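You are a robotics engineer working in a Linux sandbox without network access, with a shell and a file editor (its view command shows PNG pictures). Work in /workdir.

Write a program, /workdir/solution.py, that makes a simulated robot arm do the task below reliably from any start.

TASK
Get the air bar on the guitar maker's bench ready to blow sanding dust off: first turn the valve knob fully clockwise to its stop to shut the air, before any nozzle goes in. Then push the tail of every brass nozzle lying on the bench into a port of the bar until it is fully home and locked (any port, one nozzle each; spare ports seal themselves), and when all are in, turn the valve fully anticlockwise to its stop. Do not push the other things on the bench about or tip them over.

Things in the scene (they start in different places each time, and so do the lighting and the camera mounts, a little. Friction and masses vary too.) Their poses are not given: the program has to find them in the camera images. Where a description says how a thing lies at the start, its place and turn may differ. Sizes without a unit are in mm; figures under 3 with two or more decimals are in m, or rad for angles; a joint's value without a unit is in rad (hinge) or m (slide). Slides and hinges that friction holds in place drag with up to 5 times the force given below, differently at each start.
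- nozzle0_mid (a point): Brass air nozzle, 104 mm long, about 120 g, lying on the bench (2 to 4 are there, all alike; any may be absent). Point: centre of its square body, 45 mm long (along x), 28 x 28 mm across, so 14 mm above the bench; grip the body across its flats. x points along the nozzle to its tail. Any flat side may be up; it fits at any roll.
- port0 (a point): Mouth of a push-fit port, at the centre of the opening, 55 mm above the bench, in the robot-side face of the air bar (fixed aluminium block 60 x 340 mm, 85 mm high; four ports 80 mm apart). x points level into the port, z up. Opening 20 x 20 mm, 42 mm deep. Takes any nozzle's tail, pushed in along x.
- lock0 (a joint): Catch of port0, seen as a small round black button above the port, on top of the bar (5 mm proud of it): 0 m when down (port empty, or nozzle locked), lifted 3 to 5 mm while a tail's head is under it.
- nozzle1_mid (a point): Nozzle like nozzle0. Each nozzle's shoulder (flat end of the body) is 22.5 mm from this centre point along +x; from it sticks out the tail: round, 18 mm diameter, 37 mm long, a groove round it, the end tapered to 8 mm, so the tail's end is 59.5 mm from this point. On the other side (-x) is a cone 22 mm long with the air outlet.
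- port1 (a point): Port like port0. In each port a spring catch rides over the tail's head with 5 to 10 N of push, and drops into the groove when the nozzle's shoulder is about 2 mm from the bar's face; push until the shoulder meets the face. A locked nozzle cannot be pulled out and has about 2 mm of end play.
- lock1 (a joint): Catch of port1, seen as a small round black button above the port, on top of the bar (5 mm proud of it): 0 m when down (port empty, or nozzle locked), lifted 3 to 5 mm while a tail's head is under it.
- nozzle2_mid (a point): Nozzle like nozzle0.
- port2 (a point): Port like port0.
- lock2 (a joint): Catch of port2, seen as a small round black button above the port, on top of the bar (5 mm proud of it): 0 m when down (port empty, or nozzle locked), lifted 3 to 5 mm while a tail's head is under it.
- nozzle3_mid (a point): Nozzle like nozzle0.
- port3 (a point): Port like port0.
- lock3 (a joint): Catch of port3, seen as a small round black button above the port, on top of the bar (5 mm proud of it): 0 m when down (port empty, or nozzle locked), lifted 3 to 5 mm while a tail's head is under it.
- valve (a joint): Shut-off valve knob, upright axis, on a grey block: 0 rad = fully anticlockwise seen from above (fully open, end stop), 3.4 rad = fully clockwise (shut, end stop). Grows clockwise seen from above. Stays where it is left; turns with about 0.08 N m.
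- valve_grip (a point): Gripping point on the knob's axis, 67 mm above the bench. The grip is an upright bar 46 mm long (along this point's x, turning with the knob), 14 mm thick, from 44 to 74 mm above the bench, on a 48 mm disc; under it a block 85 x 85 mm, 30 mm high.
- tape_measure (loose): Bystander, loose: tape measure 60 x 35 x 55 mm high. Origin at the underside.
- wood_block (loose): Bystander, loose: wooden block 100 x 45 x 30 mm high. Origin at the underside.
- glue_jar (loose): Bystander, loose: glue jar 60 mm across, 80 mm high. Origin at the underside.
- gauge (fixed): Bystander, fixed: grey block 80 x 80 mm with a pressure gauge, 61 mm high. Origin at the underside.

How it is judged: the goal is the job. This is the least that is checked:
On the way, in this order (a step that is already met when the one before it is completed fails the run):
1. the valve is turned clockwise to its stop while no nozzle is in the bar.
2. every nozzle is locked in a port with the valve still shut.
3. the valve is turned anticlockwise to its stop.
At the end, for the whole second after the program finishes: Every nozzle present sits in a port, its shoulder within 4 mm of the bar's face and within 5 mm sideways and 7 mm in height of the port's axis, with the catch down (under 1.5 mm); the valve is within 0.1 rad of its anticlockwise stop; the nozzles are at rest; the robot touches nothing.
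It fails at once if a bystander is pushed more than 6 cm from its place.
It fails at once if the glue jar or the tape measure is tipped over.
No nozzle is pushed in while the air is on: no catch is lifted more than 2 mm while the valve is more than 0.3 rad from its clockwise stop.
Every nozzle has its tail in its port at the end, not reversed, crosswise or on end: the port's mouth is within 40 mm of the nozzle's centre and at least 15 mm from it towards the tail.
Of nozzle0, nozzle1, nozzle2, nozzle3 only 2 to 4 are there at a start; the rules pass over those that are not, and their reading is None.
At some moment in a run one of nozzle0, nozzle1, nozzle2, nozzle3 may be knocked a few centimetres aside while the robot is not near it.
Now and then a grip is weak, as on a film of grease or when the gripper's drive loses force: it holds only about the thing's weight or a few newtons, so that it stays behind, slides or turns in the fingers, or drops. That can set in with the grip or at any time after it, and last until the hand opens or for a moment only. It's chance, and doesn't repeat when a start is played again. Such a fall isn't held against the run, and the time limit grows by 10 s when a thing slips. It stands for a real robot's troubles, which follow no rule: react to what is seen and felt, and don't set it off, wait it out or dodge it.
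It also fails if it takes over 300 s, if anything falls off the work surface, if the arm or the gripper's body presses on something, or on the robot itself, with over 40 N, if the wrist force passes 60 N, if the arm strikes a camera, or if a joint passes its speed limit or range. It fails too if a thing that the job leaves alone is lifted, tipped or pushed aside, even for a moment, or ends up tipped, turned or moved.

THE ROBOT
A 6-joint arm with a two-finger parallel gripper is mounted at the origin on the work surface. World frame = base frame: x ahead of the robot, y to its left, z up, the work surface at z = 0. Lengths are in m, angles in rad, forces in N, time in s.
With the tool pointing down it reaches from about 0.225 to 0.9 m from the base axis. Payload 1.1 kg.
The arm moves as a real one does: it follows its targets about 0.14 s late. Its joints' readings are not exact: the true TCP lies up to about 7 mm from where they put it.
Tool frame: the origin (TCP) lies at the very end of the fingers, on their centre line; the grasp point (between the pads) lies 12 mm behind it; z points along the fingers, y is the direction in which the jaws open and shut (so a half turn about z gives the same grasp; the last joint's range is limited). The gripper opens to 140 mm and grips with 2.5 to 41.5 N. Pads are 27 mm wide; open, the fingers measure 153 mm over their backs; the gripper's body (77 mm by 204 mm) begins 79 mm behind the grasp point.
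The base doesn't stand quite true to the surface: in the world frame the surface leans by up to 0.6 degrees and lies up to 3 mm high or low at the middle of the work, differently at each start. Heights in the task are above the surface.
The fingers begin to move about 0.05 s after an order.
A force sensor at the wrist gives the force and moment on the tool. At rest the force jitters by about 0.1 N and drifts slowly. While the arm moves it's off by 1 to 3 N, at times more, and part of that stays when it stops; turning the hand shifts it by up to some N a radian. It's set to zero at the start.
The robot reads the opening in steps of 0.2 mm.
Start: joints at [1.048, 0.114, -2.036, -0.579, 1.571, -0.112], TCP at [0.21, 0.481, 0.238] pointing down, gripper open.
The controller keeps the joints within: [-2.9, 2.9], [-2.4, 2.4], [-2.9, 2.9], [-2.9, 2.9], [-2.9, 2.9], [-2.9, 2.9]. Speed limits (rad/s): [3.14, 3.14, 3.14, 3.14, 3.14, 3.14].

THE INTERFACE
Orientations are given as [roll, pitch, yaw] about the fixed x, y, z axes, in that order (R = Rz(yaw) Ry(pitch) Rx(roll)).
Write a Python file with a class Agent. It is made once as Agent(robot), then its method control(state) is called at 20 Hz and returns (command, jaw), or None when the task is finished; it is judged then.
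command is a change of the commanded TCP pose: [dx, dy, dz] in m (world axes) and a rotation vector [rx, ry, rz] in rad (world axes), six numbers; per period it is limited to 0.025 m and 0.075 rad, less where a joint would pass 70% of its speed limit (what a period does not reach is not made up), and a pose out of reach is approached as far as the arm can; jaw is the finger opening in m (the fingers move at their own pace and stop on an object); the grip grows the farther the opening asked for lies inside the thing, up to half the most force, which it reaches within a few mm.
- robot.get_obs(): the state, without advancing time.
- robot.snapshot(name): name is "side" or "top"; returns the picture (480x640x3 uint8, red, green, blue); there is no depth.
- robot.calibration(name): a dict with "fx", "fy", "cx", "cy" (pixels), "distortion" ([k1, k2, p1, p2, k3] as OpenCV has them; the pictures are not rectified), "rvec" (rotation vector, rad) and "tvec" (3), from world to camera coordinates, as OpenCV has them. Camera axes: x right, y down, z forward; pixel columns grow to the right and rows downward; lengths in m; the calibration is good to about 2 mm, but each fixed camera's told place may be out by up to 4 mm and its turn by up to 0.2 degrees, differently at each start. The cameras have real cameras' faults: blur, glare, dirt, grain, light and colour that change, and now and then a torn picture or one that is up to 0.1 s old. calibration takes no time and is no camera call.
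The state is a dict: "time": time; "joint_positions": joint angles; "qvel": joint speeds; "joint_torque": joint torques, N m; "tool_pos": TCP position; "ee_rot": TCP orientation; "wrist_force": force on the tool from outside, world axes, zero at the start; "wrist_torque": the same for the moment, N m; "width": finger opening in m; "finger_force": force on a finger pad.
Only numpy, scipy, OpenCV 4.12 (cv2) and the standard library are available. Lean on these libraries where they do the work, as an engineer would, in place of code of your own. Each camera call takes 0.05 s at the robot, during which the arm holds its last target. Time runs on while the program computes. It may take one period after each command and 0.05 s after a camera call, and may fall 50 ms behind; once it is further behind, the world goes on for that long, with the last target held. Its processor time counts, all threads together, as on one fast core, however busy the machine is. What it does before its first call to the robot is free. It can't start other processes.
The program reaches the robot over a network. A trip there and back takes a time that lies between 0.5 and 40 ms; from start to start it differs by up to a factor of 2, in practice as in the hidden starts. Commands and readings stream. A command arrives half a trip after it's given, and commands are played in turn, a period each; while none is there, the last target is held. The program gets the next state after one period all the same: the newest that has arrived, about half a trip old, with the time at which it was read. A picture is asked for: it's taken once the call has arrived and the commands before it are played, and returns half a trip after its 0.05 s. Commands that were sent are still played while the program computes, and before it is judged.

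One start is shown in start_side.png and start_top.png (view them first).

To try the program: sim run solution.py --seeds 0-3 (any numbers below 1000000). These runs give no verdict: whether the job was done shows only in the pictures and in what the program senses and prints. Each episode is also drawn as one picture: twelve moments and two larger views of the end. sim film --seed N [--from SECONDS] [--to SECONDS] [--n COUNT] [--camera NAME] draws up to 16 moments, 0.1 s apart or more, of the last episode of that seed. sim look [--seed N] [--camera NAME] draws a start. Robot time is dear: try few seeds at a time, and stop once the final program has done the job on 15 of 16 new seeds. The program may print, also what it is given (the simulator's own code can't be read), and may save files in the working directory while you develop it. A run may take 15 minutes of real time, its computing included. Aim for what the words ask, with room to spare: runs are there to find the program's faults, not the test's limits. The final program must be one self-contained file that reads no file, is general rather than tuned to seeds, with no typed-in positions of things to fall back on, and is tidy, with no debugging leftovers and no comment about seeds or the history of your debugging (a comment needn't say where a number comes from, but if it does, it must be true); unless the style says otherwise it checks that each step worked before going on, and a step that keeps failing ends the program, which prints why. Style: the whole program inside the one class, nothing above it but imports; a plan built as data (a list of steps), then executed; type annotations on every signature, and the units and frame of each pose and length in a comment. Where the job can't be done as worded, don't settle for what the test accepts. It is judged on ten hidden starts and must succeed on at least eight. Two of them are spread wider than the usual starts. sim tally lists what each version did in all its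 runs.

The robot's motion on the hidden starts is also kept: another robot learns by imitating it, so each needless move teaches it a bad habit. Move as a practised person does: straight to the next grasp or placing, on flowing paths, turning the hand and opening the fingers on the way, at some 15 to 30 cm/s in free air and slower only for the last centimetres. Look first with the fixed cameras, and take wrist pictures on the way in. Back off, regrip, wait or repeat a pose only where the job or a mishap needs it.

View /workdir/start_side.png

View /workdir/start_top.png

```bash
cd /workdir; ls -la; sim --help; nproc; python3 -c "import sys,numpy,scipy,cv2;print(sys.version,numpy.__version__,scipy.__version__,cv2.__version__)"; sim tally
```

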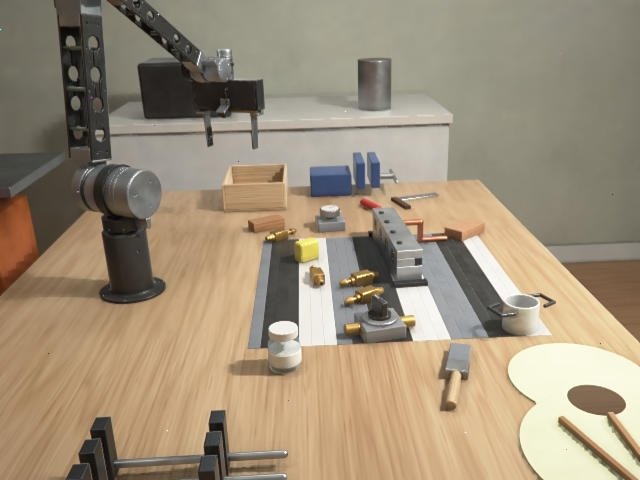

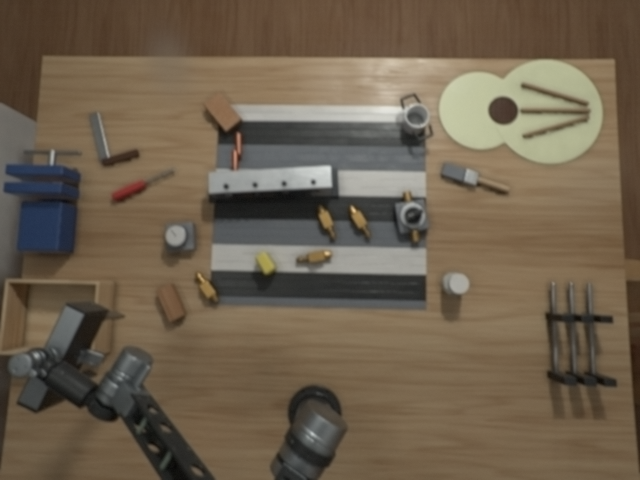

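```text
total 636
drwxr-xr-x  3 agent agent   4096 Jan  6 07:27 .
drwxr-xr-x 23 root  root    4096 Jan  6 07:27 ..
drwxr-xr-x  2 agent agent   4096 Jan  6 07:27 pics
-rw-r--r--  1 agent agent 329419 Jan  1  1970 start_side.png
-rw-r--r--  1 agent agent 306520 Jan  1  1970 start_top.png
usage: sim [-h] {run,look,film,tally} ...

positional arguments:
  {run,look,film,tally}

options:
  -h, --help            show this help message and exit
4
3.13.15 (main, Aug  5 2026, 12:25:43) [GCC 15.3.0] 2.3.5 1.16.1 4.12.0
no runs yet
```

```bash
cd /workdir; sim run --help; sim look --help; sim film --help; ls pics; python3 -c "import matplotlib, PIL" ; for s in 0 1 2 3 4 5; do sim look --seed $s; done; ls pics
```

```text
usage: sim run [-h] [--seeds SEEDS] [--film] program

positional arguments:
  program

options:
  -h, --help     show this help message and exit
  --seeds SEEDS
  --film
usage: sim look [-h] [--seed SEED] [--camera CAMERA]

options:
  -h, --help       show this help message and exit
  --seed SEED
  --camera CAMERA
usage: sim film [-h] [--seed SEED] [--from START] [--to STOP] [--n N]
                [--camera CAMERA]

options:
  -h, --help       show this help message and exit
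  --seed SEED
  --from START
  --to STOP
  --n N
  --camera CAMERA
picture: /workdir/pics/look_1.png
picture: /workdir/pics/look_2.png
picture: /workdir/pics/look_3.png
picture: /workdir/pics/look_4.png
picture: /workdir/pics/look_5.png
picture: /workdir/pics/look_6.png
look_1.png
look_2.png
look_3.png
look_4.png
look_5.png
look_6.png
Traceback (most recent call last):
  File "<string>", line 1, in <module>
    import matplotlib, PIL
ModuleNotFoundError: No module named 'matplotlib'
```

```bash
cd /workdir; python3 -c "
import cv2,numpy as np
ims=[cv2.imread(f'pics/look_{i}.png') for i in range(1,7)]
print([i.shape for i in ims])
"
```

View /workdir/pics/look_2.png

```text
[(480, 640, 3), (480, 640, 3), (480, 640, 3), (480, 640, 3), (480, 640, 3), (480, 640, 3)]
```

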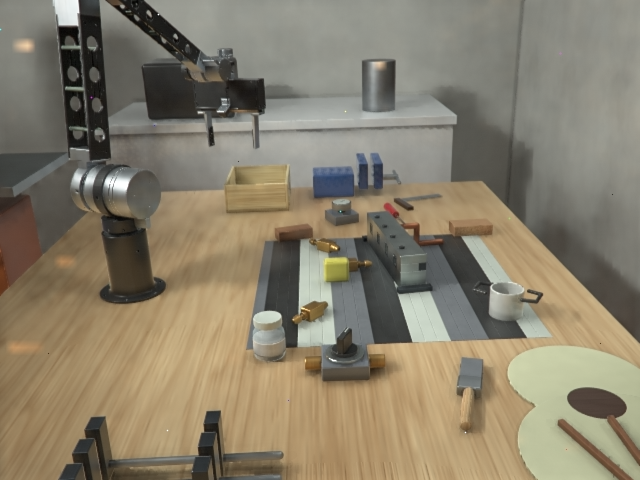

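```bash
cd /workdir; mkdir -p data dev; cat > dev/cap.py <<'E'
import numpy as np, pickle, os, time
class Agent:
    def __init__(self, robot):
        self.r=robot
        d={'obs':robot.get_obs(),'cal':{c:robot.calibration(c) for c in('top','side')},'top':[],'side':[]}
        for i in range(4):
            for c in('top','side'): d[c].append(robot.snapshot(c))
        n=len(os.listdir('/workdir/data'))
        pickle.dump(d,open(f'/workdir/data/c{n:02d}.pkl','wb'))
        print(n,d['obs'],d['cal'],robot.get_obs()['time'])
    def control(self,s): return None
E
sim run dev/cap.py --seeds 0; ls data pics
```

```text
seed 0: ran (1.74 s)
  peaks (forces smoothed over 0.04 s; joint_speed as a share of its limit): {'wrist_N': 0.01, 'joint_speed': 0.0}
  printed:
    0 {'time': 0.0, 'joint_positions': array([ 1.04799964,  0.1138142 , -2.03573032, -0.57775682,  1.57080715,
           -0.11200476]), 'qvel': array([ 0.00140011, -0.00071938, -0.00263662, -0.00186012, -0.00179147,
            0.0001225 ]), 'joint_torque': array([-1.77588046e-02, -1.48564768e+01,  1.10914954e+01, -2.14295895e+00,
           -1.06954302e-02,  2.60456081e-03]), 'tool_pos': array([0.20953128, 0.48112036, 0.23830694]), 'ee_rot': array([-3.14147110e+00,  9.83952650e-04,  1.16000445e+00]), 'wrist_force': array([0., 0., 0.]), 'wrist_torque': array([-6.94845687e-05, -9.77670080e-04,  5.91402799e-04]), 'finger_force': 0.0, 'width': 0.13959} {'top': {'fx': 425.88, 'fy': 425.88, 'cx': 319.5, 'cy': 239.5, 'distortion': array([-0.05,  0.06,  0.  ,  0.  ,  0.  ]), 'rvec': array([ 2.15821711, -2.17142968,  0.1127885 ]), 'tvec': array([-0.03175638,  0.48831142,  1.17131774])}, 'side': {'fx': 662.2, 'fy': 662.2, 'cx': 337.2, 'cy': 257.1, 'distortion': array([0.0486, 0.    , 0.    , 0.    , 0.    ]), 'rvec': array([ 1.92722602, -0.02340315,  0.03080272]), 'tvec': array([-0.48853829,  0.05788318,  1.57279679])}} 0.4417
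1 run
data:
c00.pkl

pics:
look_1.png
look_2.png
look_3.png
look_4.png
look_5.png
look_6.png
```

```bash
cd /workdir; sim run dev/cap.py --seeds 1-15 | grep -v '^ ' ; cat > dev/v.py <<'E'
import pickle,cv2,numpy as np,glob
D=[pickle.load(open(f,'rb')) for f in sorted(glob.glob('data/c*.pkl'))]
for d in D:
    for c in('top','side'):
        k=d['cal'][c];R=cv2.Rodrigues(k['rvec'])[0];print(c,(-R.T@k['tvec']).round(3),k['fx'],k['cx'],k['distortion'][:2],end=' ')
    print()
for c,sl in(('top',np.s_[80:370,130:510]),('side',np.s_[150:440,200:580])):
    ims=[d[c][0][sl][:,:,::-1] for d in D]
    cv2.imwrite(f'pics/m_{c}.png',np.vstack([np.hstack(ims[i:i+4]) for i in range(0,16,4)]))
E
python3 dev/v.py
```

View /workdir/pics/m_top.png

View /workdir/pics/m_side.png

```text
seed 1: ran (1.74 s)
seed 2: ran (1.72 s)
seed 3: ran (1.75 s)
seed 4: ran (1.73 s)
seed 5: ran (1.72 s)
seed 6: ran (1.73 s)
seed 7: ran (1.74 s)
seed 8: ran (1.75 s)
seed 9: ran (1.73 s)
seed 10: ran (1.72 s)
seed 11: ran (1.73 s)
seed 12: ran (1.73 s)
seed 13: ran (1.72 s)
seed 14: ran (1.75 s)
seed 15: ran (1.74 s)
15 run
top [ 0.36  -0.038  1.217] 425.88 319.5 [-0.05  0.06] side [ 0.437 -1.468  0.608] 662.2 337.2 [0.0486 0.    ] 
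top [ 0.355 -0.024  1.238] 425.88 319.5 [-0.05  0.06] side [ 0.41  -1.445  0.606] 662.2 337.2 [0.0486 0.    ] 
top [ 0.353 -0.032  1.245] 425.88 319.5 [-0.05  0.06] side [ 0.455 -1.476  0.648] 662.2 337.2 [0.0486 0.    ] 
top [ 0.355 -0.021  1.238] 425.88 319.5 [-0.05  0.06] side [ 0.441 -1.45   0.629] 662.2 337.2 [0.0486 0.    ] 
top [ 0.352 -0.012  1.239] 425.88 319.5 [-0.05  0.06] side [ 0.431 -1.452  0.638] 662.2 337.2 [0.0486 0.    ] 
top [ 0.354 -0.02   1.227] 425.88 319.5 [-0.05  0.06] side [ 0.42  -1.459  0.619] 662.2 337.2 [0.0486 0.    ] 
top [ 0.39  -0.038  1.232] 425.88 319.5 [-0.05  0.06] side [ 0.442 -1.467  0.625] 662.2 337.2 [0.0486 0.    ] 
top [ 0.38  -0.01   1.231] 425.88 319.5 [-0.05  0.06] side [ 0.454 -1.461  0.652] 662.2 337.2 [0.0486 0.    ] 
top [ 0.336 -0.04   1.221] 425.88 319.5 [-0.05  0.06] side [ 0.416 -1.475  0.622] 662.2 337.2 [0.0486 0.    ] 
top [ 0.361 -0.018  1.24 ] 425.88 319.5 [-0.05  0.06] side [ 0.454 -1.447  0.641] 662.2 337.2 [0.0486 0.    ] 
top [ 0.389 -0.034  1.249] 425.88 319.5 [-0.05  0.06] side [ 0.458 -1.45   0.647] 662.2 337.2 [0.0486 0.    ] 
top [ 0.347 -0.025  1.243] 425.88 319.5 [-0.05  0.06] side [ 0.44  -1.464  0.656] 662.2 337.2 [0.0486 0.    ] 
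top [ 0.356 -0.009  1.23 ] 425.88 319.5 [-0.05  0.06] side [ 0.416 -1.444  0.652] 662.2 337.2 [0.0486 0.    ] 
top [ 0.385 -0.028  1.242] 425.88 319.5 [-0.05  0.06] side [ 0.427 -1.46   0.639] 662.2 337.2 [0.0486 0.    ] 
top [ 0.369 -0.018  1.233] 425.88 319.5 [-0.05  0.06] side [ 0.425 -1.466  0.636] 662.2 337.2 [0.0486 0.    ] 
top [ 0.348 -0.026  1.238] 425.88 319.5 [-0.05  0.06] side [ 0.43  -1.459  0.63 ] 662.2 337.2 [0.0486 0.    ]
```

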